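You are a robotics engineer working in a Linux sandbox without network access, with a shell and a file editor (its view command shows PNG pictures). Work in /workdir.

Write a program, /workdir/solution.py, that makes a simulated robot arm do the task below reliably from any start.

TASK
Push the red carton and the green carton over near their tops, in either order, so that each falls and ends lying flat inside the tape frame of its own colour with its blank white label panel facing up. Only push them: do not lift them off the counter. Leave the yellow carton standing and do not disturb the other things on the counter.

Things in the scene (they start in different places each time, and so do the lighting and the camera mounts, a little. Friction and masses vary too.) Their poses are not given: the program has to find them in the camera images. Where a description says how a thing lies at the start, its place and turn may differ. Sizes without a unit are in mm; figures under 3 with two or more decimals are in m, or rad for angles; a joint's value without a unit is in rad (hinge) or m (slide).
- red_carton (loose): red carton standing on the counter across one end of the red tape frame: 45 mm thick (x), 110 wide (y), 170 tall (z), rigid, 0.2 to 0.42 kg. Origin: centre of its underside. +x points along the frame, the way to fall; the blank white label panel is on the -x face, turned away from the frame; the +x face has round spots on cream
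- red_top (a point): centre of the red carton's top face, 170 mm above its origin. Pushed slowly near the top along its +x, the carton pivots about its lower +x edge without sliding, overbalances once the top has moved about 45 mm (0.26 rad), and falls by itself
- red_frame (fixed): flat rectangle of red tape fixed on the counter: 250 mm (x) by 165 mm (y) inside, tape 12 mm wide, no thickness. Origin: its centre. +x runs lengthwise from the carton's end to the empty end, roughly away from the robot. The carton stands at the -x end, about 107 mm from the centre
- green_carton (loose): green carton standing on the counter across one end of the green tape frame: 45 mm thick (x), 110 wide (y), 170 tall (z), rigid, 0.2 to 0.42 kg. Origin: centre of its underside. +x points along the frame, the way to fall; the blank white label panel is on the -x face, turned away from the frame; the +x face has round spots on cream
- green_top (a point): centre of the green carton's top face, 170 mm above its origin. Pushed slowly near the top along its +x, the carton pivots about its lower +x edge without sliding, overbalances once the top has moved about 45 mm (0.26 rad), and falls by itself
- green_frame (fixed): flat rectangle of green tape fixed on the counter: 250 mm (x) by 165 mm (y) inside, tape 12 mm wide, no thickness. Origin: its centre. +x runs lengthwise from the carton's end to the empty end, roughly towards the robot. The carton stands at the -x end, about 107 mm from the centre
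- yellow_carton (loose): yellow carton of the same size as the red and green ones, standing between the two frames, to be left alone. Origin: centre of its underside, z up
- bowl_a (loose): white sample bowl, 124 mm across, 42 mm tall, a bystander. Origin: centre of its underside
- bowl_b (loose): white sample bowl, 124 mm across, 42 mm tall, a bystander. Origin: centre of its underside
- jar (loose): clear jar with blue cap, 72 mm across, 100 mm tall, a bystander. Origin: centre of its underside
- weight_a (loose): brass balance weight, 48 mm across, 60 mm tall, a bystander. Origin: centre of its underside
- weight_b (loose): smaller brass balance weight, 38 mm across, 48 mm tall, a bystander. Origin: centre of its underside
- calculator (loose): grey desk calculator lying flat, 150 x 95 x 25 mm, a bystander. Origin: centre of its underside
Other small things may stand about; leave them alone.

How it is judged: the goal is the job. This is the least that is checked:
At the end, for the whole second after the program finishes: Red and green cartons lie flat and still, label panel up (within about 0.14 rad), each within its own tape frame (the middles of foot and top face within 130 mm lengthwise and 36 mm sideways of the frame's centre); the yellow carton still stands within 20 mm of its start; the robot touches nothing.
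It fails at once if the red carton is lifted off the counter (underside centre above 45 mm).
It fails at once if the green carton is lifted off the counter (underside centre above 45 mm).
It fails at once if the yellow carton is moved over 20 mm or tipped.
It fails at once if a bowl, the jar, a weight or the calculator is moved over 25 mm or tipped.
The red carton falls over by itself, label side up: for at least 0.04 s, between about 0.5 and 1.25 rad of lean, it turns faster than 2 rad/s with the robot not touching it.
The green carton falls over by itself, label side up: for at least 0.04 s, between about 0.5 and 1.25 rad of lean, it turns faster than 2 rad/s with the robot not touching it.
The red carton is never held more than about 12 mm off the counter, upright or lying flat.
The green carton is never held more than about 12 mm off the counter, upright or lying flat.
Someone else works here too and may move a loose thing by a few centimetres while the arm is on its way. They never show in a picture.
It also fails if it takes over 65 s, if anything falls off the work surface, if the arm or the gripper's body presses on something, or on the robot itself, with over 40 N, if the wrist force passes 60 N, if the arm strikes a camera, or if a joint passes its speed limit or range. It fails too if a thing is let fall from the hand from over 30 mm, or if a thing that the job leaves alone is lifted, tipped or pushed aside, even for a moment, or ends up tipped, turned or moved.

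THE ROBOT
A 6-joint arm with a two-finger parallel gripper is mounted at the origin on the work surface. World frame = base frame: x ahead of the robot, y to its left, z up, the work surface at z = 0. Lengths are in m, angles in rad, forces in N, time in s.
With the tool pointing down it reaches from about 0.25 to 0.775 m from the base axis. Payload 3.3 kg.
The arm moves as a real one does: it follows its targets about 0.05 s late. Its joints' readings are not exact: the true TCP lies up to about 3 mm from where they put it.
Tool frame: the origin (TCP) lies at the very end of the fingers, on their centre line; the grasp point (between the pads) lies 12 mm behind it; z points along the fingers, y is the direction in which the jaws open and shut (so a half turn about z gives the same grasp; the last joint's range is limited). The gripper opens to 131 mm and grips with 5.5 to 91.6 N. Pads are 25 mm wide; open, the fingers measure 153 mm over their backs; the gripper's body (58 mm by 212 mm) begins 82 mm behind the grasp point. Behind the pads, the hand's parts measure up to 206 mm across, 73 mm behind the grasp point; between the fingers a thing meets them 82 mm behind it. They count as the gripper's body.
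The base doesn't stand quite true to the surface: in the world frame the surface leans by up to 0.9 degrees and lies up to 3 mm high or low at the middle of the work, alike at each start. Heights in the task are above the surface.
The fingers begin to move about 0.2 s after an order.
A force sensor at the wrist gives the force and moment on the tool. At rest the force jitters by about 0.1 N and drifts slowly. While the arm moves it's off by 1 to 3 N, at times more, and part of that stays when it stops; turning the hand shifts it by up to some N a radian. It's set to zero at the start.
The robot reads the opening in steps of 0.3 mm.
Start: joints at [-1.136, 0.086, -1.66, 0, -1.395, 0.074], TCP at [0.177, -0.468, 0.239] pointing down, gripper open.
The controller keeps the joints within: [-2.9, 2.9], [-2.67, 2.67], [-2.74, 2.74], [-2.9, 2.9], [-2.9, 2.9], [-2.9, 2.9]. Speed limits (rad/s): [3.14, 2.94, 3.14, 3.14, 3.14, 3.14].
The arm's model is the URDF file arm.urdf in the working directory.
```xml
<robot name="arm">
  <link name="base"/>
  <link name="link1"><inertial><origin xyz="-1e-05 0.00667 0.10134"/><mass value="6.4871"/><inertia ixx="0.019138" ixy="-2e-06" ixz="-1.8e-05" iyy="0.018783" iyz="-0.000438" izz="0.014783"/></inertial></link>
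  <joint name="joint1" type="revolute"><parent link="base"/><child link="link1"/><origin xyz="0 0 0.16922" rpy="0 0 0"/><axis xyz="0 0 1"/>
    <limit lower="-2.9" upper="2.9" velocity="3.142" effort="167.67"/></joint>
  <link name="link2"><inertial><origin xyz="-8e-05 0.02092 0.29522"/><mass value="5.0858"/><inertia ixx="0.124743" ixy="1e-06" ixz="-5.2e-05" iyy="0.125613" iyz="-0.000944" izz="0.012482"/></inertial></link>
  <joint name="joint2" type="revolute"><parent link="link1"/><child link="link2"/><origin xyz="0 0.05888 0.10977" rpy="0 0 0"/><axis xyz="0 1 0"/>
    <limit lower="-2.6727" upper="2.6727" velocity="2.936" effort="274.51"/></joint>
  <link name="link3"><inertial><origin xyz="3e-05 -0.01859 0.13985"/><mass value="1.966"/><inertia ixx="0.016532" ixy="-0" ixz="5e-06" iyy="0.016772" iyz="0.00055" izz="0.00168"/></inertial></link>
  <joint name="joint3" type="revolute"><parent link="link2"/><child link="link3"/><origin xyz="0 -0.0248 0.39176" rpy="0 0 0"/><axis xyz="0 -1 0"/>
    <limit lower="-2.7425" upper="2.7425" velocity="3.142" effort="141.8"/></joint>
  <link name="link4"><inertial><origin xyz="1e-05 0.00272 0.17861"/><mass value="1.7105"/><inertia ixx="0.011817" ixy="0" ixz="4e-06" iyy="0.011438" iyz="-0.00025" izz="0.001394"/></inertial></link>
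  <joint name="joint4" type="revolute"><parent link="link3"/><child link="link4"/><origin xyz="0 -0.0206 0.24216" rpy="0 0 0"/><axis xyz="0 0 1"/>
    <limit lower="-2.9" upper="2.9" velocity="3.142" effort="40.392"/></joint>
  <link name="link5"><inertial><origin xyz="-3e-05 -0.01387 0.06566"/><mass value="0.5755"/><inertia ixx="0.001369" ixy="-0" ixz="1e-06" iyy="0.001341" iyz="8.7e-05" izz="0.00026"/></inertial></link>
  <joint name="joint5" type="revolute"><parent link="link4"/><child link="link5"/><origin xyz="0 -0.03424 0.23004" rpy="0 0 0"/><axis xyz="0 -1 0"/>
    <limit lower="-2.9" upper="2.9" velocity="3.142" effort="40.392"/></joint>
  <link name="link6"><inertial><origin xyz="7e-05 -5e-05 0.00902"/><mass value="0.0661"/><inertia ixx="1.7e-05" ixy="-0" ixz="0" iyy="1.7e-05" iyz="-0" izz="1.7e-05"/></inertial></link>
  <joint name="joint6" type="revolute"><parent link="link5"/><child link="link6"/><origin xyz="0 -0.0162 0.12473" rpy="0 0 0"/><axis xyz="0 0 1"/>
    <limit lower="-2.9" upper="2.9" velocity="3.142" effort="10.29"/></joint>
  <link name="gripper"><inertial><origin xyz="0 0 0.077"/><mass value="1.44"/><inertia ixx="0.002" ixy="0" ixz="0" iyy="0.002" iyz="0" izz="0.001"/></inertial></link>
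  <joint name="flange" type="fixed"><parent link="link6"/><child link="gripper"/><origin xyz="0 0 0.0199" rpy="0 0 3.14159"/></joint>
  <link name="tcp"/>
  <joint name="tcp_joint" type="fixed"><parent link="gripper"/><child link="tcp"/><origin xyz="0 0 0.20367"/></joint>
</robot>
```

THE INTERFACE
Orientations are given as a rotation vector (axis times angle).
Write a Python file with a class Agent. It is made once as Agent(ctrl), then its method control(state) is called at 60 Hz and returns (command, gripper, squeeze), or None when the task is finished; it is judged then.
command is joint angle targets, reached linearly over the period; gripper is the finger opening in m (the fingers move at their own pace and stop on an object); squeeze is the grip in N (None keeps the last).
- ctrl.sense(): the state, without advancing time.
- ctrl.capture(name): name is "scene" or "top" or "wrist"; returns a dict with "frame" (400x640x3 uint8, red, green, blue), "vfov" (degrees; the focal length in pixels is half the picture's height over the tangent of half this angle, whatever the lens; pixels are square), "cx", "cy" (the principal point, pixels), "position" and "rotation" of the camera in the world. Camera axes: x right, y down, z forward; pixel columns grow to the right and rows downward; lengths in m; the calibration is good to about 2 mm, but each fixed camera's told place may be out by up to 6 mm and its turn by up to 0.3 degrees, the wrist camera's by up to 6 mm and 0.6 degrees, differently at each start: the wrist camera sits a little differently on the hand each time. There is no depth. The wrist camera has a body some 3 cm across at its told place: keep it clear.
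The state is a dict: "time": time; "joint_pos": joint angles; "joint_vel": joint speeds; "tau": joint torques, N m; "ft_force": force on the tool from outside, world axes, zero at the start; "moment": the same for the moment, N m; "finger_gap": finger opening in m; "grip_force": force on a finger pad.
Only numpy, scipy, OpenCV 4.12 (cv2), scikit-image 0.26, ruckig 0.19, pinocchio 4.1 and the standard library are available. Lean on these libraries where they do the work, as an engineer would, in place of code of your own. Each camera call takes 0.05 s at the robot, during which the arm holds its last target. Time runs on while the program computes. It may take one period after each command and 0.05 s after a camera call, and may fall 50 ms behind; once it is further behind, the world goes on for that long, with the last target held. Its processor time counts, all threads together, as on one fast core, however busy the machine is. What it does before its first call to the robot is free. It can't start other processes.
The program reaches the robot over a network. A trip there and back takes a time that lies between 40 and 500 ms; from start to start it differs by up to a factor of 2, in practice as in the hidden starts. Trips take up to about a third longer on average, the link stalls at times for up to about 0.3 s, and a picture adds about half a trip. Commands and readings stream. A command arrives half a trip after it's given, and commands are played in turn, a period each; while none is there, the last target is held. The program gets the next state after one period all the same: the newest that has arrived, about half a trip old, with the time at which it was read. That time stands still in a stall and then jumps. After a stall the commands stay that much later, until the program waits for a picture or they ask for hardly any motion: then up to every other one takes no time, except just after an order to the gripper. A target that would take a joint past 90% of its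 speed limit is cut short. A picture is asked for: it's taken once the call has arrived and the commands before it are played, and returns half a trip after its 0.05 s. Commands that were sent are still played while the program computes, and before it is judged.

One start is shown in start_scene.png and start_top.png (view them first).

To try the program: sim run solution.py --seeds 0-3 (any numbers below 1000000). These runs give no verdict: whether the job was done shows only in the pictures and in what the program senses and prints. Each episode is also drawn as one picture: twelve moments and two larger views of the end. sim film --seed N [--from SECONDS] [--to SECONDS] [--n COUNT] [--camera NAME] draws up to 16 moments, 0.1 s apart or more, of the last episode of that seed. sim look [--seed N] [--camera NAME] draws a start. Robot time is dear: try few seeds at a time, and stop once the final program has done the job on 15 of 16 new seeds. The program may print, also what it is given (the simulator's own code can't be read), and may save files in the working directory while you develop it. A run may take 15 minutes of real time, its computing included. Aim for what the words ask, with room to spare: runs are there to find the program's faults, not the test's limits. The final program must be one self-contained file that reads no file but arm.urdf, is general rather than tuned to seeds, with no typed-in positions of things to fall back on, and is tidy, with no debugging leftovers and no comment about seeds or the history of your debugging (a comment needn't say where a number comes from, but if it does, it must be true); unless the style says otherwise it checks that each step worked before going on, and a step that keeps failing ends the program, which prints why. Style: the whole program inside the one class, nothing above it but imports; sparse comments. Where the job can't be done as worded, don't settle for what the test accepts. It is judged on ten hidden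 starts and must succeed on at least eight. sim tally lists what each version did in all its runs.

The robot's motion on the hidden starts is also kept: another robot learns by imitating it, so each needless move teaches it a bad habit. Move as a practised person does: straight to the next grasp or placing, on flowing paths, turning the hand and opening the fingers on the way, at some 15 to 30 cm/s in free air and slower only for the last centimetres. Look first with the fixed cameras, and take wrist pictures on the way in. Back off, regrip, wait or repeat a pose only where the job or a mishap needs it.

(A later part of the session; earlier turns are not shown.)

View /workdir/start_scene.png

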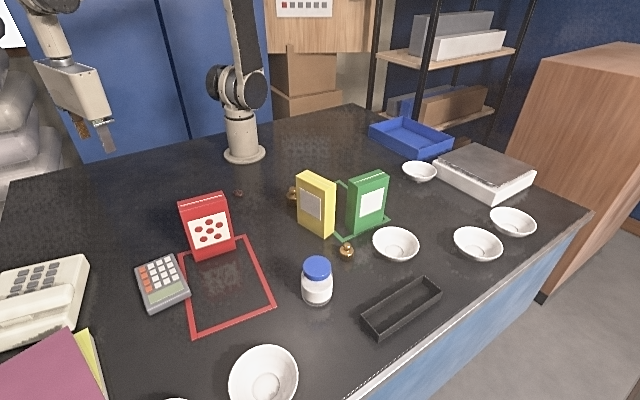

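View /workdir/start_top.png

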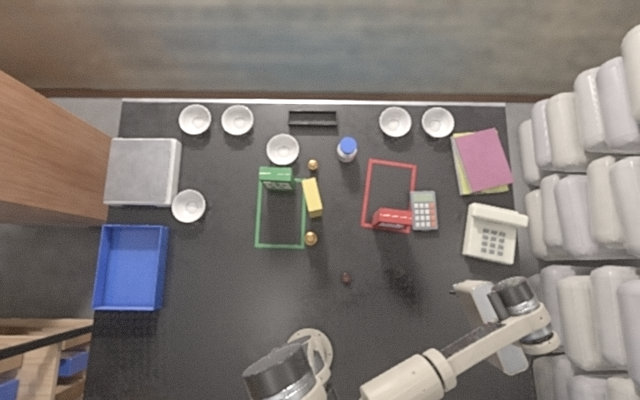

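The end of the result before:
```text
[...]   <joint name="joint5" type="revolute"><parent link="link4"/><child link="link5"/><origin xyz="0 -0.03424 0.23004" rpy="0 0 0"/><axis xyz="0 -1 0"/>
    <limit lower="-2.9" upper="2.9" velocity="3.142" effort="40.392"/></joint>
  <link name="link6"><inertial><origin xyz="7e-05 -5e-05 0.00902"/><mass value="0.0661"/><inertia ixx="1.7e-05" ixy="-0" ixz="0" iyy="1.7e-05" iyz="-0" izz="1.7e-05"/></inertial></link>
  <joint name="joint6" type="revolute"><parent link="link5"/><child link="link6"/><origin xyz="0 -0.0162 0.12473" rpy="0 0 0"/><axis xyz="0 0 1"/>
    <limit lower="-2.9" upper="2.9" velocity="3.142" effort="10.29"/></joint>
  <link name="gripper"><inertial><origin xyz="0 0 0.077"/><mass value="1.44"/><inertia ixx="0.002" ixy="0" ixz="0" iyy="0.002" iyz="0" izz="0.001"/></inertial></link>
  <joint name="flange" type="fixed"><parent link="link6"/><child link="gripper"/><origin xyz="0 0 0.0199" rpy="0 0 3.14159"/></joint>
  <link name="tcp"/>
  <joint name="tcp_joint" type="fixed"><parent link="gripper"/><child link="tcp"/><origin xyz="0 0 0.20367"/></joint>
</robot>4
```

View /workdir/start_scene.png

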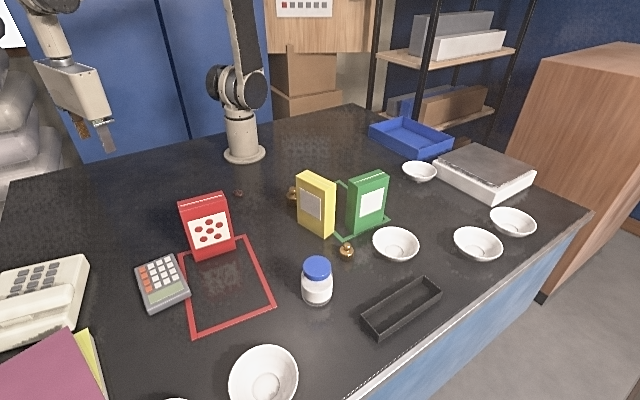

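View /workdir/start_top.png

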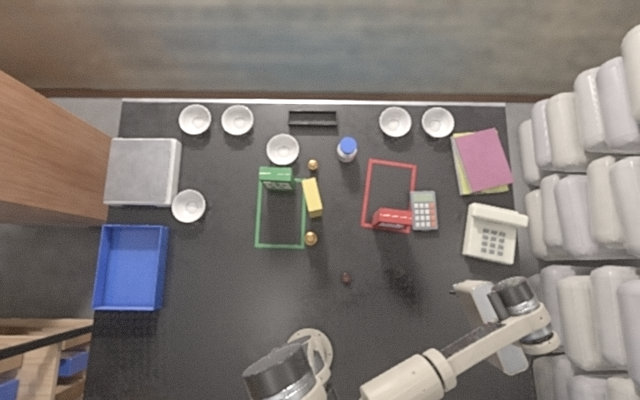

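```bash
cd /workdir; for c in run look film tally; do sim $c --help; done; ls pics; sim look --seed 1; sim look --seed 1 --camera wrist; ls pics
```

```text
usage: sim run [-h] [--seeds SEEDS] [--film] program

positional arguments:
  program

options:
  -h, --help     show this help message and exit
  --seeds SEEDS
  --film
usage: sim look [-h] [--seed SEED] [--camera CAMERA]

options:
  -h, --help       show this help message and exit
  --seed SEED
  --camera CAMERA
usage: sim film [-h] [--seed SEED] [--from START] [--to STOP] [--n N]
                [--camera CAMERA]

options:
  -h, --help       show this help message and exit
  --seed SEED
  --from START
  --to STOP
  --n N
  --camera CAMERA
usage: sim tally [-h] [program]

positional arguments:
  program

options:
  -h, --help  show this help message and exit
picture: /workdir/pics/look_1.png
picture: /workdir/pics/look_2.png
look_1.png
look_2.png
```

```bash
cd /workdir; mkdir -p d; cat > probe.py <<'E'
import pickle, os, glob
class Agent:
    def __init__(s, ctrl):
        s.c=ctrl
    def control(s, st):
        out={'st':st}
        for n in ('top','scene','wrist'):
            t=s.c.sense()['time']
            out[n]=s.c.capture(n)
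            print(n,t,s.c.sense()['time'],{k:v for k,v in out[n].items() if k!='frame'})
        print(st)
        pickle.dump(out,open('d/p%02d.pk'%len(glob.glob('d/p*.pk')),'wb'))
        return None
E
sim run probe.py --seeds 0-0; ls d pics
```

View /workdir/pics/look_1.png

View /workdir/pics/look_2.png

```text
seed 0: ran (1.93 s)
  peaks (forces smoothed over 0.04 s; joint_speed as a share of its limit): {'wrist_N': 0.02, 'joint_speed': 0.0}
  printed:
    top 0.0 0.15 {'vfov': 62.996054251945786, 'cx': 318.92062200989227, 'cy': 201.28730324860197, 'position': array([ 0.30918865, -0.03534623,  1.23406917]), 'rotation': array([-2.07321114,  2.12760619, -0.22922705])}
    scene 0.15 0.375 {'vfov': 65.16002433668163, 'cx': 318.438732184923, 'cy': 197.739092938992, 'position': array([ 1.14166869, -0.38427138,  0.62867353]), 'rotation': array([-1.96947093, -1.11566259,  0.54718398])}
    wrist 0.375 0.5833 {'vfov': 51.11843757348353, 'cx': 328.33329078916046, 'cy': 200.22743394396974, 'position': array([ 0.20735749, -0.54321828,  0.42209389]), 'rotation': array([ 0.55105259, -3.017174  , -0.41514023])}
    {'time': 0.0, 'joint_pos': array([-1.13599950e+00,  8.64904087e-02, -1.66078382e+00,  1.14634346e-04,
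           -1.39520059e+00,  7.39891996e-02]), 'joint_vel': array([ 0.00105064, -0.00063718, -0.00191083, -0.00100575, -0.00220095,
           -0.00025108]), 'tau': array([-1.59265735e-01, -2.19831326e+01,  1.91204413e+01, -1.03889814e+00,
           -8.15434326e-03,  2.46518157e-02]), 'ft_force': array([0., 0., 0.]), 'moment': array([-2.78852545e-05, -3.92354440e-04,  2.37339281e-04]), 'grip_force': 0.0, 'finger_gap': 0.13104}
1 run
d:
p00.pk

pics:
look_1.png
look_2.png
```

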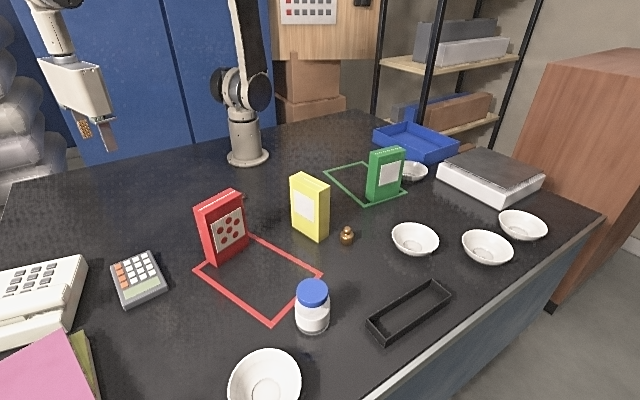

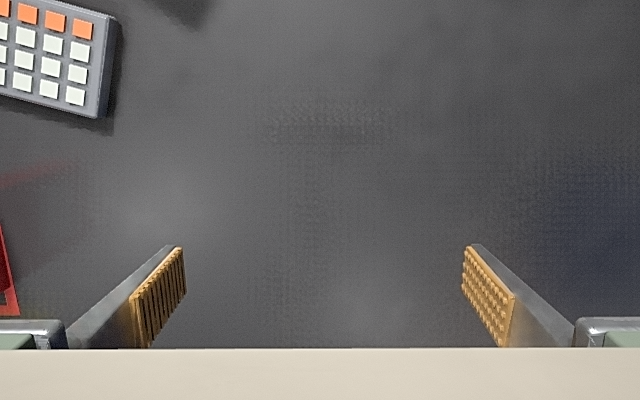

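```bash
cd /workdir; sed -i '/print(/d' probe.py; sim run probe.py --seeds 1-11 | grep seed; cat > mont.py <<'E'
import pickle,glob,cv2,numpy as np
fs=sorted(glob.glob('d/p*.pk'))
D=[pickle.load(open(f,'rb')) for f in fs]
T=[cv2.resize(d['top']['frame'][110:290,210:470],None,fx=2,fy=2,interpolation=cv2.INTER_CUBIC) for d in D]
S=[d['scene']['frame'][110:380,110:480] for d in D]
S=[cv2.resize(s,None,fx=1.4,fy=1.4,interpolation=cv2.INTER_CUBIC) for s in S]
for n,L in(('T',T),('S',S)):
    cv2.imwrite(n+'.png',np.vstack([np.hstack(L[i:i+3]) for i in range(0,12,3)])[...,::-1])
for d in D: print(d['top']['position'].round(3),d['top']['vfov'],d['scene']['position'].round(3),d['scene']['vfov'],d['wrist']['position'].round(4),d['wrist']['rotation'].round(3))
E
python3 mont.py
```

View /workdir/T.png

View /workdir/S.png

```text
seed 1: ran (2.0 s)
seed 2: ran (1.83 s)
seed 3: ran (1.91 s)
seed 4: ran (1.94 s)
seed 5: ran (2.04 s)
seed 6: ran (1.94 s)
seed 7: ran (1.8 s)
seed 8: ran (1.77 s)
seed 9: ran (1.75 s)
seed 10: ran (1.79 s)
seed 11: ran (1.81 s)
[ 0.309 -0.035  1.234] 62.996054251945786 [ 1.142 -0.384  0.629] 65.16002433668163 [ 0.2074 -0.5432  0.4221] [ 0.551 -3.017 -0.415]
[ 0.291 -0.025  1.256] 62.996054251945786 [ 1.145 -0.408  0.592] 65.16002433668163 [ 0.2074 -0.5432  0.4221] [ 0.551 -3.017 -0.415]
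[ 0.293 -0.038  1.257] 62.996054251945786 [ 1.157 -0.368  0.616] 65.16002433668163 [ 0.2074 -0.5432  0.4221] [ 0.551 -3.017 -0.415]
[ 0.302 -0.009  1.263] 62.996054251945786 [ 1.16  -0.377  0.614] 65.16002433668163 [ 0.2073 -0.5432  0.4221] [ 0.551 -3.017 -0.415]
[ 0.316 -0.025  1.261] 62.996054251945786 [ 1.16  -0.393  0.616] 65.16002433668163 [ 0.2074 -0.5432  0.4221] [ 0.551 -3.017 -0.415]
[ 0.302 -0.014  1.246] 62.996054251945786 [ 1.148 -0.397  0.616] 65.16002433668163 [ 0.2073 -0.5432  0.4221] [ 0.551 -3.017 -0.415]
[ 0.29  -0.034  1.238] 62.996054251945786 [ 1.134 -0.399  0.591] 65.16002433668163 [ 0.2074 -0.5432  0.4221] [ 0.551 -3.017 -0.415]
[ 0.329 -0.04   1.248] 62.996054251945786 [ 1.144 -0.392  0.622] 65.16002433668163 [ 0.2074 -0.5432  0.4221] [ 0.551 -3.017 -0.415]
[ 0.322 -0.017  1.252] 62.996054251945786 [ 1.174 -0.385  0.59 ] 65.16002433668163 [ 0.2073 -0.5432  0.4221] [ 0.551 -3.017 -0.415]
[ 0.302 -0.026  1.26 ] 62.996054251945786 [ 1.149 -0.377  0.601] 65.16002433668163 [ 0.2074 -0.5432  0.4221] [ 0.551 -3.017 -0.415]
[ 0.298 -0.033  1.266] 62.996054251945786 [ 1.137 -0.368  0.614] 65.16002433668163 [ 0.2073 -0.5432  0.4221] [ 0.551 -3.017 -0.415]
[ 0.328 -0.033  1.264] 62.996054251945786 [ 1.145 -0.379  0.613] 65.16002433668163 [ 0.2074 -0.5432  0.4221] [ 0.551 -3.017 -0.415]
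```

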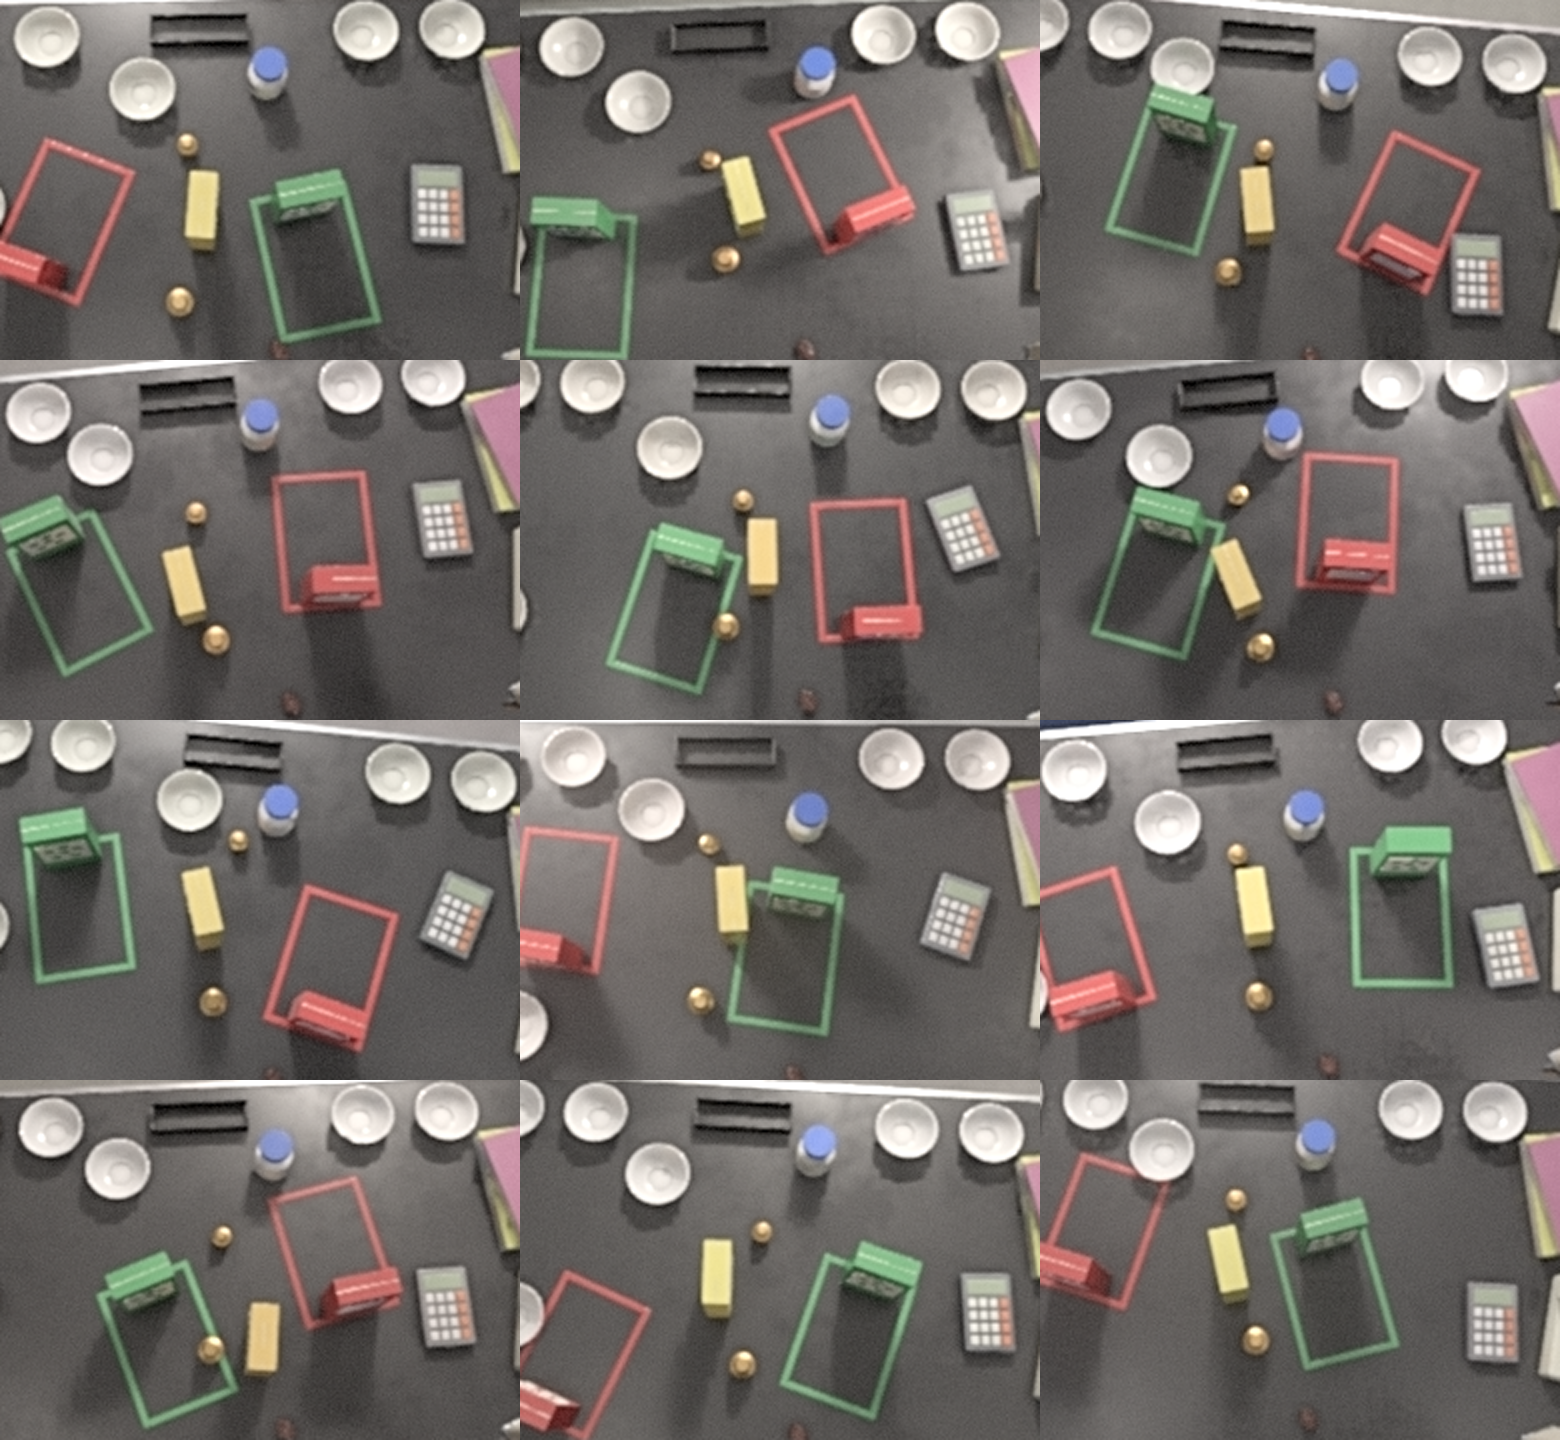

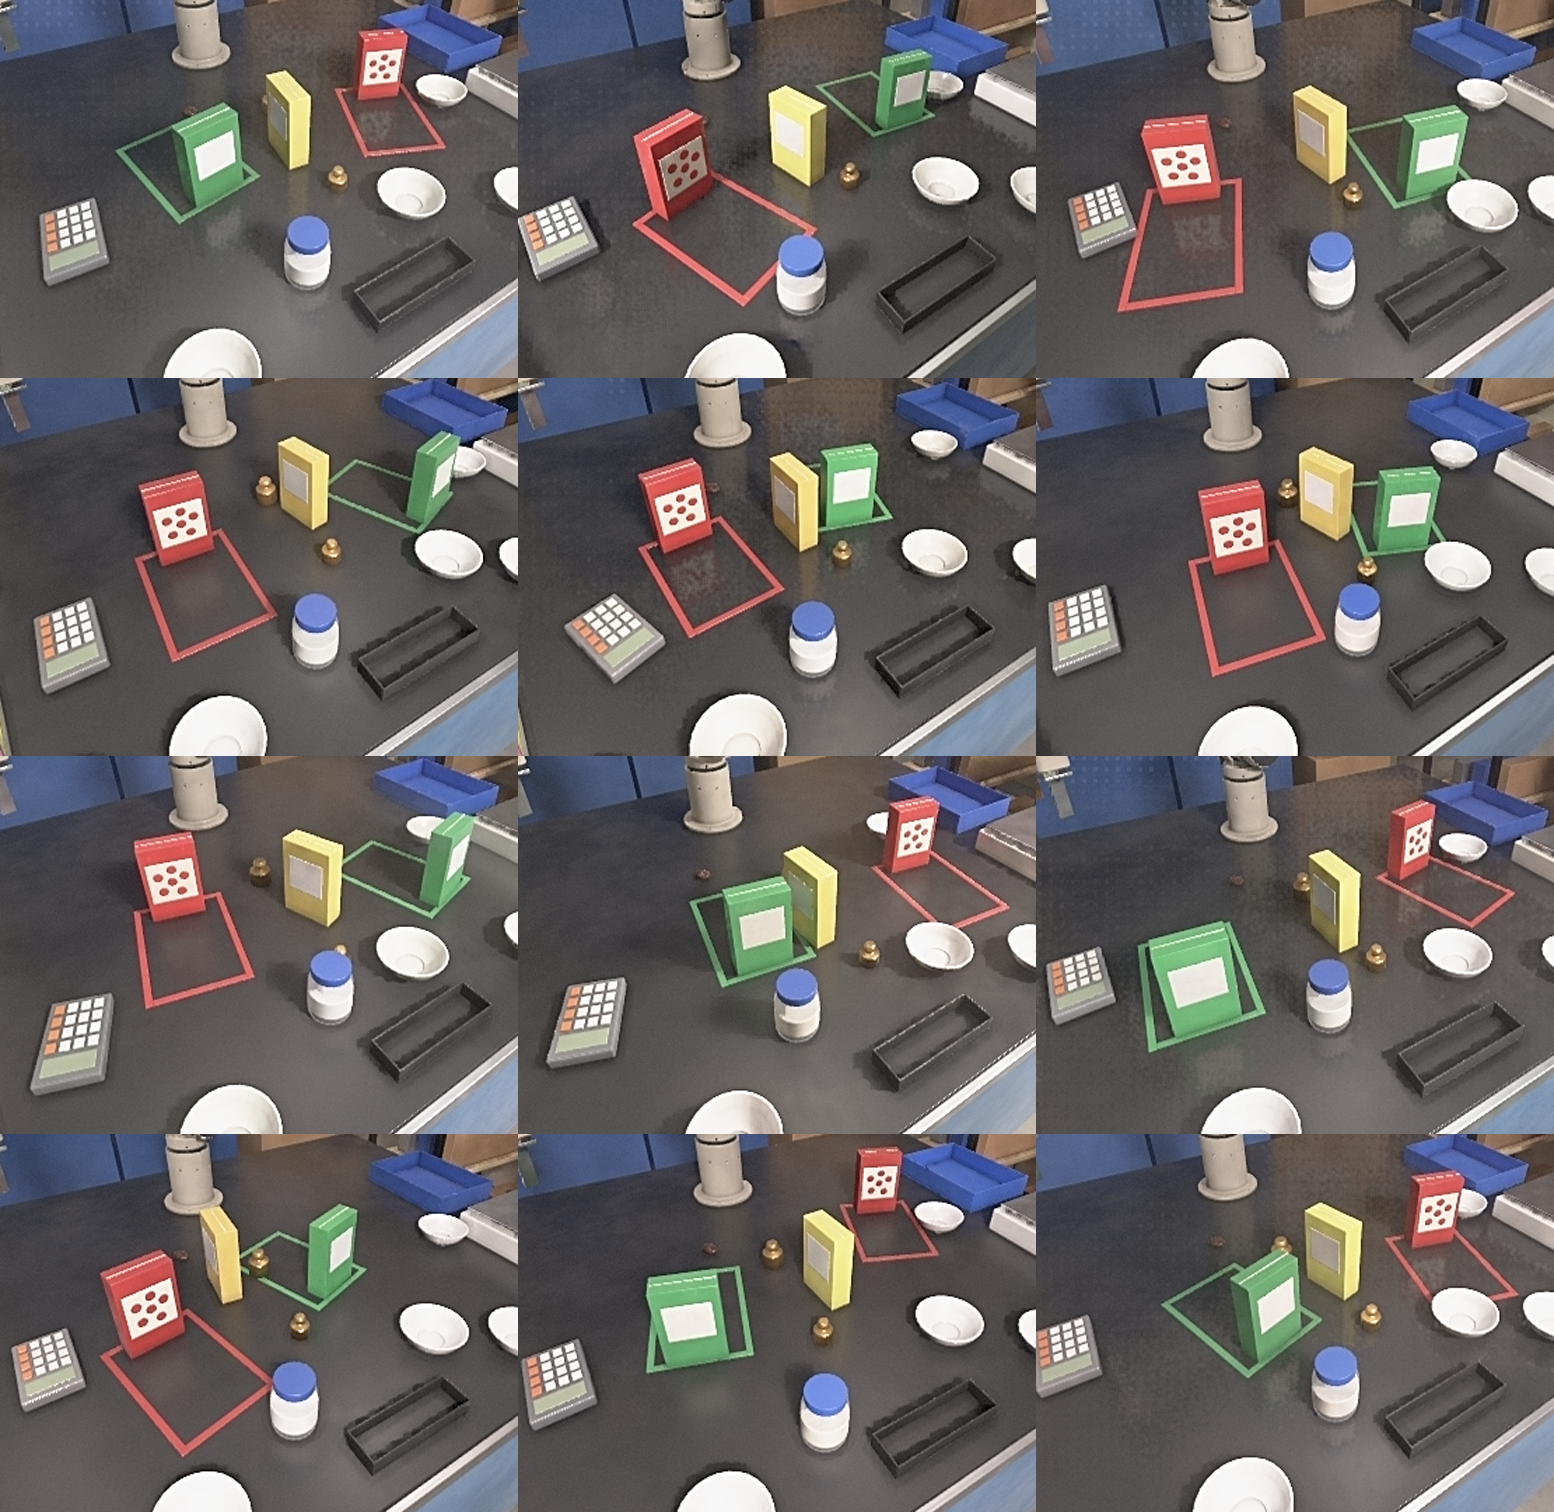

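```bash
cd /workdir; cat > solution.py <<'E'
import itertools

import cv2
import numpy as np
import pinocchio as pin
import ruckig
from scipy.spatial.transform import Rotation


class Agent:
    """Topples the red and green cartons into their frames with the shut fingers.

    Poses of things are (x, y, z, yaw), with +x the way the carton is to fall.
    """

    DT = 1 / 60
    STANDING = np.array([0.045, 0.110, 0.170])
    LYING = STANDING[::-1]
    FRAME = np.array([0.250, 0.165])
    TAPE = 0.012
    SETBACK = 0.107
    FALL_HEADING = {"red": 0.0, "green": np.pi}

    FINGER = 0.011
    TRAVEL_Z = 0.215
    PUSH_Z = 0.148
    STANDOFF = 0.030
    STROKE = 0.064
    FAST, MEDIUM, SLOW = 0.28, 0.18, 0.08
    FORCE_LIMIT = 10.0
    TRIES = 3

    class Failure(Exception):
        pass

    def __init__(self, ctrl):
        cv2.setNumThreads(1)
        self.ctrl = ctrl
        self.model = pin.buildModelFromUrdf("arm.urdf")
        self.data = self.model.createData()
        self.tcp = self.model.getFrameId("tcp")
        self.frames, self.cartons = {}, {}
        self.steps = self.job()

    def control(self, state):
        self.state = state
        try:
            return next(self.steps), 0.0, 10.0
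        except StopIteration:
            return None
        except self.Failure as why:
            print("Stopped:", why)
            return None

    # The job

    def job(self):
        self.q = np.array(self.state["joint_pos"])
        pin.framesForwardKinematics(self.model, self.data, self.q)
        start = self.data.oMf[self.tcp]
        self.hand = np.append(start.translation, np.arctan2(start.rotation[1, 0], start.rotation[0, 0]))
        self.survey()
        for colour in sorted(self.cartons, key=lambda c: np.linalg.norm(self.cartons[c][:2] - self.hand[:2])):
            yield from self.topple(colour)

    def survey(self):
        view = self.look("top")
        for colour in self.FALL_HEADING:
            frame, q = self.fit_frame(view, colour, self.seek_frame(view, colour))
            carton, q2 = self.fit_box(view, colour, self.STANDING, self.offset(frame, -self.SETBACK))
            self.frames[colour], self.cartons[colour] = frame, carton
            print(colour, frame.round(3), round(q, 2), self.relative(frame, carton).round(3), round(q2, 2))

    def topple(self, colour):
        yield from self.move((self.ready_pose(self.cartons[colour]) - self.hand, self.FAST, 0))
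        view = self.look("wrist")
        frame, q = self.fit_frame(view, colour, self.frames[colour])
        carton, q2 = self.fit_box(view, colour, self.STANDING, self.cartons[colour])
        print(colour, "wrist", self.state["time"], self.relative(self.frames[colour], frame).round(3), round(q, 2),
              self.relative(frame, carton).round(3), round(q2, 2))
        yield from self.push(carton)
        view = self.look("wrist")
        frame, q = self.fit_frame(view, colour, frame)
        carton, q2 = self.fit_box(view, colour, self.LYING, self.offset(carton, self.SETBACK))
        print(colour, "after", self.state["time"], round(q, 2), self.relative(frame, carton).round(3), round(q2, 2))

    def ready_pose(self, carton):
        pose = self.offset(carton, -self.STANDING[0] / 2 - self.FINGER - self.STANDOFF)
        pose[2] = self.TRAVEL_Z
        pose[3] = self.hand[3] + self.wrap(2 * (carton[3] + np.pi / 2 - self.hand[3])) / 2
        return pose

    def push(self, carton):
        ready = self.ready_pose(carton)
        down = np.array([0, 0, self.PUSH_Z - self.TRAVEL_Z, 0])
        stroke = self.offset(carton, self.STANDOFF + self.STROKE) - carton
        yield from self.move((ready + down - self.hand, self.MEDIUM, 0), (stroke, self.SLOW, 0.3),
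                             (-down, self.MEDIUM, 0.25))

    # Motion

    def move(self, *legs):
        """Plays legs (displacement, speed, seconds of overlap with the leg before) as one flowing path."""
        origin, plan, end = self.hand.copy(), [], 0.0
        for delta, speed, overlap in legs:
            length = max(np.linalg.norm(delta[:3]), 0.2 * abs(delta[3]), 1e-4)
            spec, profile = ruckig.InputParameter(1), ruckig.Trajectory(1)
            spec.target_position = [length]
            spec.max_velocity, spec.max_acceleration, spec.max_jerk = [speed], [0.9], [6.0]
            ruckig.Ruckig(1).calculate(spec, profile)
            begin = max(end - overlap, 0.0)
            end = max(end, begin + profile.duration)
            plan.append((delta / length, profile, begin))
        for t in np.arange(self.DT, end + self.DT, self.DT):
            self.hand = origin + sum(way * profile.at_time(np.clip(t - begin, 0, profile.duration))[0][0]
                                     for way, profile, begin in plan)
            self.q = self.solve(self.hand, self.q)
            yield self.q

    def solve(self, hand, q):
        goal = Rotation.from_euler("xz", [np.pi, hand[3]]).as_matrix()
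        for _ in range(10):
            jac = pin.computeFrameJacobian(self.model, self.data, q, self.tcp, pin.LOCAL_WORLD_ALIGNED)
            now = pin.updateFramePlacement(self.model, self.data, self.tcp)
            error = np.concatenate([hand[:3] - now.translation, pin.log3(goal @ now.rotation.T)])
            if np.linalg.norm(error) < 1e-5 and np.all(np.abs(q) < self.model.upperPositionLimit - 0.05):
                return q
            q = q + np.linalg.solve(jac, error)
        raise self.Failure(f"the hand cannot reach {hand[:3].round(3)}")

    # Vision

    def look(self, camera):
        shot = self.ctrl.capture(camera)
        r, g, b = cv2.split(shot["frame"].astype(np.float32))
        level = np.maximum(np.maximum(r, g), b) + 30
        tint = {"red": (r - np.maximum(g, b) - np.abs(g - b)) / level / 0.45,
                "green": (g - np.maximum(r, b)) / level / 0.28}
        return {"tint": {colour: np.clip(t, 0, 1) for colour, t in tint.items()},
                "image": shot["frame"],
                "eye": np.array(shot["position"]),
                "axes": Rotation.from_rotvec(shot["rotation"]).as_matrix(),
                "focal": len(r) / 2 / np.tan(np.radians(shot["vfov"]) / 2),
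                "centre": np.array([shot["cx"], shot["cy"]])}

    @staticmethod
    def sample(view, image, poses, points):
        """Image values at body-frame points, one row for each pose; zero outside the picture."""
        turn = Rotation.from_euler("z", poses[:, 3:]).as_matrix()
        shift = (poses[:, :3] - view["eye"]) @ view["axes"]
        seen = ((view["axes"].T @ turn).reshape(-1, 3).astype(np.float32) @ points.T.astype(np.float32))
        seen = seen.reshape(len(poses), 3, -1) + shift[:, :, None].astype(np.float32)
        scale = np.float32(view["focal"]) / np.maximum(seen[:, 2], 0.01)
        u, v = (seen[:, i] * scale + np.float32(view["centre"][i]) for i in (0, 1))
        return cv2.remap(image, u, v, cv2.INTER_LINEAR)

    def seek_frame(self, view, colour):
        """Rough pose of a tape frame, by template matching on a plan view of the arm's reach."""
        cell = 0.005
        xs, ys = np.arange(0.1, 1.0, cell), np.arange(-0.8, 0.8, cell)
        plan = self.sample(view, view["tint"][colour], np.outer(xs, [1, 0, 0, 0]), np.outer(ys, [0, 1, 0]))
        half = 36
        x, y = np.mgrid[-half:half + 1, -half:half + 1] * cell
        found = []
        for yaw in self.FALL_HEADING[colour] + np.arange(-0.9, 0.91, 0.06):
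            along, across = x * np.cos(yaw) + y * np.sin(yaw), y * np.cos(yaw) - x * np.sin(yaw)
            out = np.maximum(np.abs(along) - self.FRAME[0] / 2, np.abs(across) - self.FRAME[1] / 2)
            d = np.abs(out - self.TAPE / 2) / self.TAPE
            template = (np.exp(-2 * d ** 2) - 0.5 * np.exp(-0.5 * d ** 2)).astype(np.float32)
            _, score, _, (j, i) = cv2.minMaxLoc(cv2.matchTemplate(plan, template, cv2.TM_CCORR))
            found.append((score, xs[i + half], ys[j + half], 0.0, yaw))
        return np.array(max(found)[1:])

    def search(self, view, contrast, pose, span, turn):
        """Coarse-to-fine grid search for the pose whose outline has the most colour contrast."""
        pixel = np.linalg.norm(pose[:3] - view["eye"]) / view["focal"]
        near = pixel < 0.002
        grids = [(0.008, span, 0.1, turn, 0)]
        grids += [(s, 2 * s, 10 * s, 20 * s, s * near) for s in (0.004, 0.002, 0.001, 0.0005)]
        for step, span, angle, turn, lift in grids:
            ticks = [s * np.arange(-round(n / s), round(n / s) + 1)
                     for n, s in ((span, step), (span, step), (lift, step), (turn, angle))]
            poses = pose + np.stack(np.meshgrid(*ticks), -1).reshape(-1, 4)
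            pose = poses[np.argmax(contrast(poses, max(step, pixel)))]
        return pose, float(contrast(pose[None], max(0.004, 1.5 * pixel))[0])

    def fit_frame(self, view, colour, guess):
        def ring(margin):
            x, y = (self.FRAME + self.TAPE) / 2
            return np.array([(t * x, s * (y + margin), 0) for s in (-1, 1) for t in np.linspace(-0.9, 0.9, 16)]
                            + [(s * (x + margin), t * y, 0) for s in (-1, 1) for t in np.linspace(-0.85, 0.85, 12)])

        def contrast(poses, band):
            inner, outer = max(self.TAPE / 2 - band, 0), self.TAPE / 2 + band
            points = np.vstack([ring(m) for m in (-inner, inner, -outer, outer)])
            tint = self.sample(view, view["tint"][colour], poses, points).reshape(len(poses), 2, -1)
            return (tint[:, 0] - tint[:, 1]).mean(1)

        return self.search(view, contrast, guess, 0.016, 0.1)

    def fit_box(self, view, colour, size, guess):
        sides, places = [], []
        for axis, a, b in itertools.product(range(3), (-1, 1), (-1, 1)):
            for t in np.linspace(-0.85, 0.85, int(size[axis] / 0.02) + 2):
                sides.append(np.roll([0, a, b], axis))
                places.append(np.roll([t, a, b], axis))
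        sides, middle = np.array(sides), np.array([0, 0, size[2] / 2])
        edges = np.array(places) * size / 2 + middle
        faces = np.hstack([sides > 0, sides < 0]).astype(np.float32)

        def contrast(poses, band):
            eye = Rotation.from_euler("z", -poses[:, 3:]).apply(view["eye"] - poses[:, :3]) - middle
            facing = np.hstack([eye > size / 2, eye < -size / 2]).astype(np.float32)
            outline = facing @ faces.T == 1
            points = np.vstack([edges - band * sides, edges + band * sides])
            tint = self.sample(view, view["tint"][colour], poses, points).reshape(len(poses), 2, -1)
            return ((tint[:, 0] - tint[:, 1]) * outline).sum(1) / outline.sum(1)

        return self.search(view, contrast, guess, 0.056, 0.3)

    # Plane geometry

    @staticmethod
    def wrap(angle):
        return (angle + np.pi) % (2 * np.pi) - np.pi

    @staticmethod
    def offset(pose, along, across=0.0):
        c, s = np.cos(pose[3]), np.sin(pose[3])
        return pose + [c * along - s * across, s * along + c * across, 0, 0]

    def relative(self, base, pose):
        return np.append(Rotation.from_euler("z", -base[3]).apply(pose[:3] - base[:3]), self.wrap(pose[3] - base[3]))
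E
cat > off.py <<'E'
import pickle,glob,cv2,numpy as np,time,itertools
from solution import Agent
np.set_printoptions(suppress=True,linewidth=200)
class C:
    def capture(s,n): return s.d[n]
def proj(v,pose,P):
    c,s=np.cos(pose[3]),np.sin(pose[3]);R=np.array([[c,-s,0],[s,c,0],[0,0,1]])
    X=(P@R.T+pose[:3]-v['eye'])@v['axes'];return X[:,:2]/X[:,2:]*v['focal']+v['centre']
def box(im,v,pose,size,k,col=(0,255,255)):
    P=np.array(list(itertools.product((-.5,.5),(-.5,.5),(0,1))))
    U=((proj(v,pose,P*size)+.5)*k-.5).round().astype(int)
    for i in range(8):
        for j in range(i):
            if (P[i]!=P[j]).sum()==1: cv2.line(im,tuple(map(int,U[i])),tuple(map(int,U[j])),col,1)
if __name__=='__main__':
  c=C();a=Agent(c);L=[]
  for f in sorted(glob.glob('d/p*.pk')):
    c.d=pickle.load(open(f,'rb'))
    v=a.look('top');s=a.look('scene');im=cv2.resize(v['image'],None,fx=3,fy=3,interpolation=cv2.INTER_CUBIC)
    for col in('red','green'):
        t=time.process_time();g=a.seek_frame(v,col);t1=time.process_time();fr,q=a.fit_frame(v,col,g);t2=time.process_time()
        ca,q2=a.fit_box(v,col,a.STANDING,a.offset(fr,-.107));t3=time.process_time()
        fs,q3=a.fit_frame(s,col,fr);cs,q4=a.fit_box(s,col,a.STANDING,ca)
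        print(f[3:5],col[0],fr.round(3),'r%.3f'%np.hypot(*ca[:2]),'%.2f %.2f'%(q,q2),a.relative(fr,ca).round(3),'| scene',a.relative(fr,fs).round(3),a.relative(fs,cs).round(3),'%.2f %.2f'%(q3,q4),np.diff([t,t1,t2,t3]).round(3))
        box(im,v,fr,np.array([.25,.165,0]),3);box(im,v,ca,a.STANDING,3,(255,255,255));box(im,v,a.offset(ca,.1075),a.LYING*[1,1,0],3,(255,255,0))
    L.append(im[380:860,570:1320])
  cv2.imwrite('T.png',np.vstack([np.hstack(L[i:i+3]) for i in range(0,12,3)])[...,::-1])
E
OMP_NUM_THREADS=1 python3 off.py
```

View /workdir/T.png

```text
00 r [ 0.524  0.282  0.    -0.4  ] r0.534 0.22 0.50 [-0.101 -0.003  0.     0.165] | scene [-0.001 -0.014  0.     0.015] [-0.107  0.01   0.     0.1  ] 0.17 0.56 [0.018 0.003 0.006]
00 g [ 0.43  -0.202  0.     3.322] r0.578 0.21 0.33 [-0.118  0.006  0.     0.01 ] | scene [0.011 0.01  0.    0.005] [-0.116 -0.012  0.    -0.005] 0.14 0.42 [0.019 0.003 0.006]
01 r [ 0.604 -0.21   0.     0.36 ] r0.561 0.20 0.48 [-0.118 -0.01   0.    -0.09 ] | scene [ 0.002 -0.026  0.     0.005] [-0.116  0.005  0.    -0.155] 0.22 0.59 [0.017 0.003 0.005]
01 g [0.397 0.296 0.    3.062] r0.586 0.21 0.41 [-0.117  0.003  0.     0.075] | scene [-0.005  0.025  0.     0.02 ] [-0.121  0.002  0.    -0.17 ] 0.13 0.58 [0.017 0.003 0.005]
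02 r [ 0.564 -0.313  0.    -0.365] r0.527 0.23 0.31 [-0.118  0.014  0.    -0.275] | scene [-0.009 -0.003  0.     0.005] [-0.099 -0.002  0.    -0.035] 0.29 0.43 [0.018 0.003 0.006]
02 g [0.582 0.161 0.    2.952] r0.699 0.23 0.42 [-0.104  0.     0.     0.   ] | scene [ 0.012 -0.01   0.     0.03 ] [-0.116  0.01   0.    -0.03 ] 0.11 0.42 [0.017 0.003 0.005]
03 r [ 0.572 -0.251  0.    -0.035] r0.519 0.20 0.36 [-0.109  0.013  0.    -0.245] | scene [0.004 0.008 0.    0.005] [-0.104  0.008  0.     0.1  ] 0.29 0.62 [0.017 0.003 0.006]
03 g [0.534 0.257 0.    3.507] r0.692 0.22 0.33 [-0.1    0.004  0.     0.   ] | scene [0.011 0.007 0.    0.   ] [-0.105 -0.007  0.    -0.195] 0.17 0.52 [0.017 0.003 0.006]
04 r [ 0.516 -0.255  0.     0.06 ] r0.486 0.19 0.48 [-0.108 -0.002  0.    -0.165] | scene [0.003 0.016 0.    0.01 ] [-0.101 -0.006  0.     0.16 ] 0.30 0.64 [0.017 0.003 0.006]
04 g [0.424 0.112 0.    2.867] r0.547 0.18 0.36 [-0.12  -0.002  0.     0.045] | scene [-0.018 -0.016  0.     0.01 ] [-0.107  0.015  0.     0.145] 0.10 0.53 [0.017 0.003 0.008]
05 r [ 0.612 -0.217  0.    -0.175] r0.513 0.20 0.32 [-0.131  0.054  0.    -0.175] | scene [-0.    -0.001  0.     0.005] [-0.104  0.009  0.     0.14 ] 0.30 0.56 [0.017 0.003 0.005]
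05 g [0.529 0.177 0.    2.762] r0.648 0.18 0.32 [-0.116  0.004  0.     0.035] | scene [-0.013  0.003  0.     0.02 ] [-0.09   0.004  0.    -0.035] 0.12 0.44 [0.017 0.003 0.005]
06 r [ 0.483 -0.237  0.    -0.22 ] r0.439 0.23 0.40 [-0.104 -0.007  0.    -0.33 ] | scene [0.004 0.006 0.    0.   ] [-0.111 -0.001  0.    -0.355] 0.25 0.53 [0.017 0.003 0.007]
06 g [0.566 0.262 0.    3.397] r0.718 0.24 0.38 [-0.095 -0.007  0.     0.1  ] | scene [ 0.008 -0.01   0.     0.   ] [-0.103 -0.003  0.    -0.05 ] 0.18 0.48 [0.016 0.003 0.006]
07 r [ 0.593  0.324  0.    -0.105] r0.580 0.16 0.42 [-0.112 -0.011  0.     0.12 ] | scene [-0.004 -0.007  0.     0.035] [-0.101  0.     0.    -0.3  ] 0.19 0.52 [0.017 0.003 0.006]
07 g [ 0.492 -0.13   0.     3.002] r0.612 0.18 0.25 [-0.104  0.003  0.    -0.05 ] | scene [-0.002 -0.011  0.     0.005] [-0.094  0.008  0.     0.055] 0.17 0.53 [0.017 0.003 0.006]
08 r [0.527 0.3   0.    0.225] r0.502 0.22 0.41 [-0.108 -0.004  0.     0.31 ] | scene [0.018 0.002 0.    0.   ] [-0.11  -0.018  0.    -0.14 ] 0.19 0.44 [0.017 0.003 0.005]
08 g [ 0.527 -0.323  0.     3.037] r0.709 0.24 0.33 [-0.105 -0.014  0.    -0.17 ] | scene [-0.019 -0.017  0.     0.   ] [-0.092  0.008  0.     0.025] 0.21 0.33 [0.017 0.003 0.005]
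09 r [ 0.612 -0.257  0.     0.22 ] r0.571 0.18 0.42 [-0.112  0.007  0.    -0.185] | scene [-0.001  0.004  0.     0.01 ] [-0.109  0.006  0.    -0.035] 0.31 0.59 [0.017 0.003 0.005]
09 g [0.442 0.089 0.    3.472] r0.555 0.19 0.32 [-0.104  0.011  0.     0.   ] | scene [-0.004  0.01   0.    -0.005] [-0.089 -0.007  0.    -0.14 ] 0.17 0.52 [0.017 0.003 0.004]
10 r [ 0.379  0.295  0.    -0.375] r0.442 0.19 0.46 [-0.108  0.007  0.     0.06 ] | scene [-0.004  0.011  0.     0.   ] [-0.074 -0.014  0.    -0.02 ] 0.21 0.55 [0.017 0.003 0.007]
10 g [ 0.45  -0.234  0.     2.852] r0.618 0.24 0.31 [-0.113 -0.003  0.    -0.145] | scene [-0.02  -0.009  0.    -0.005] [-0.094  0.006  0.    -0.03 ] 0.19 0.45 [0.017 0.003 0.005]
11 r [ 0.617  0.275  0.    -0.285] r0.604 0.17 0.38 [-0.107  0.009  0.     0.23 ] | scene [-0.001  0.008  0.     0.   ] [-0.097  0.008  0.    -0.02 ] 0.15 0.51 [0.017 0.003 0.005]
11 g [ 0.512 -0.187  0.     3.427] r0.643 0.20 0.31 [-0.112  0.008  0.    -0.04 ] | scene [-0.004 -0.013  0.    -0.015] [-0.109  0.012  0.    -0.11 ] 0.16 0.45 [0.017 0.003 0.004]
```

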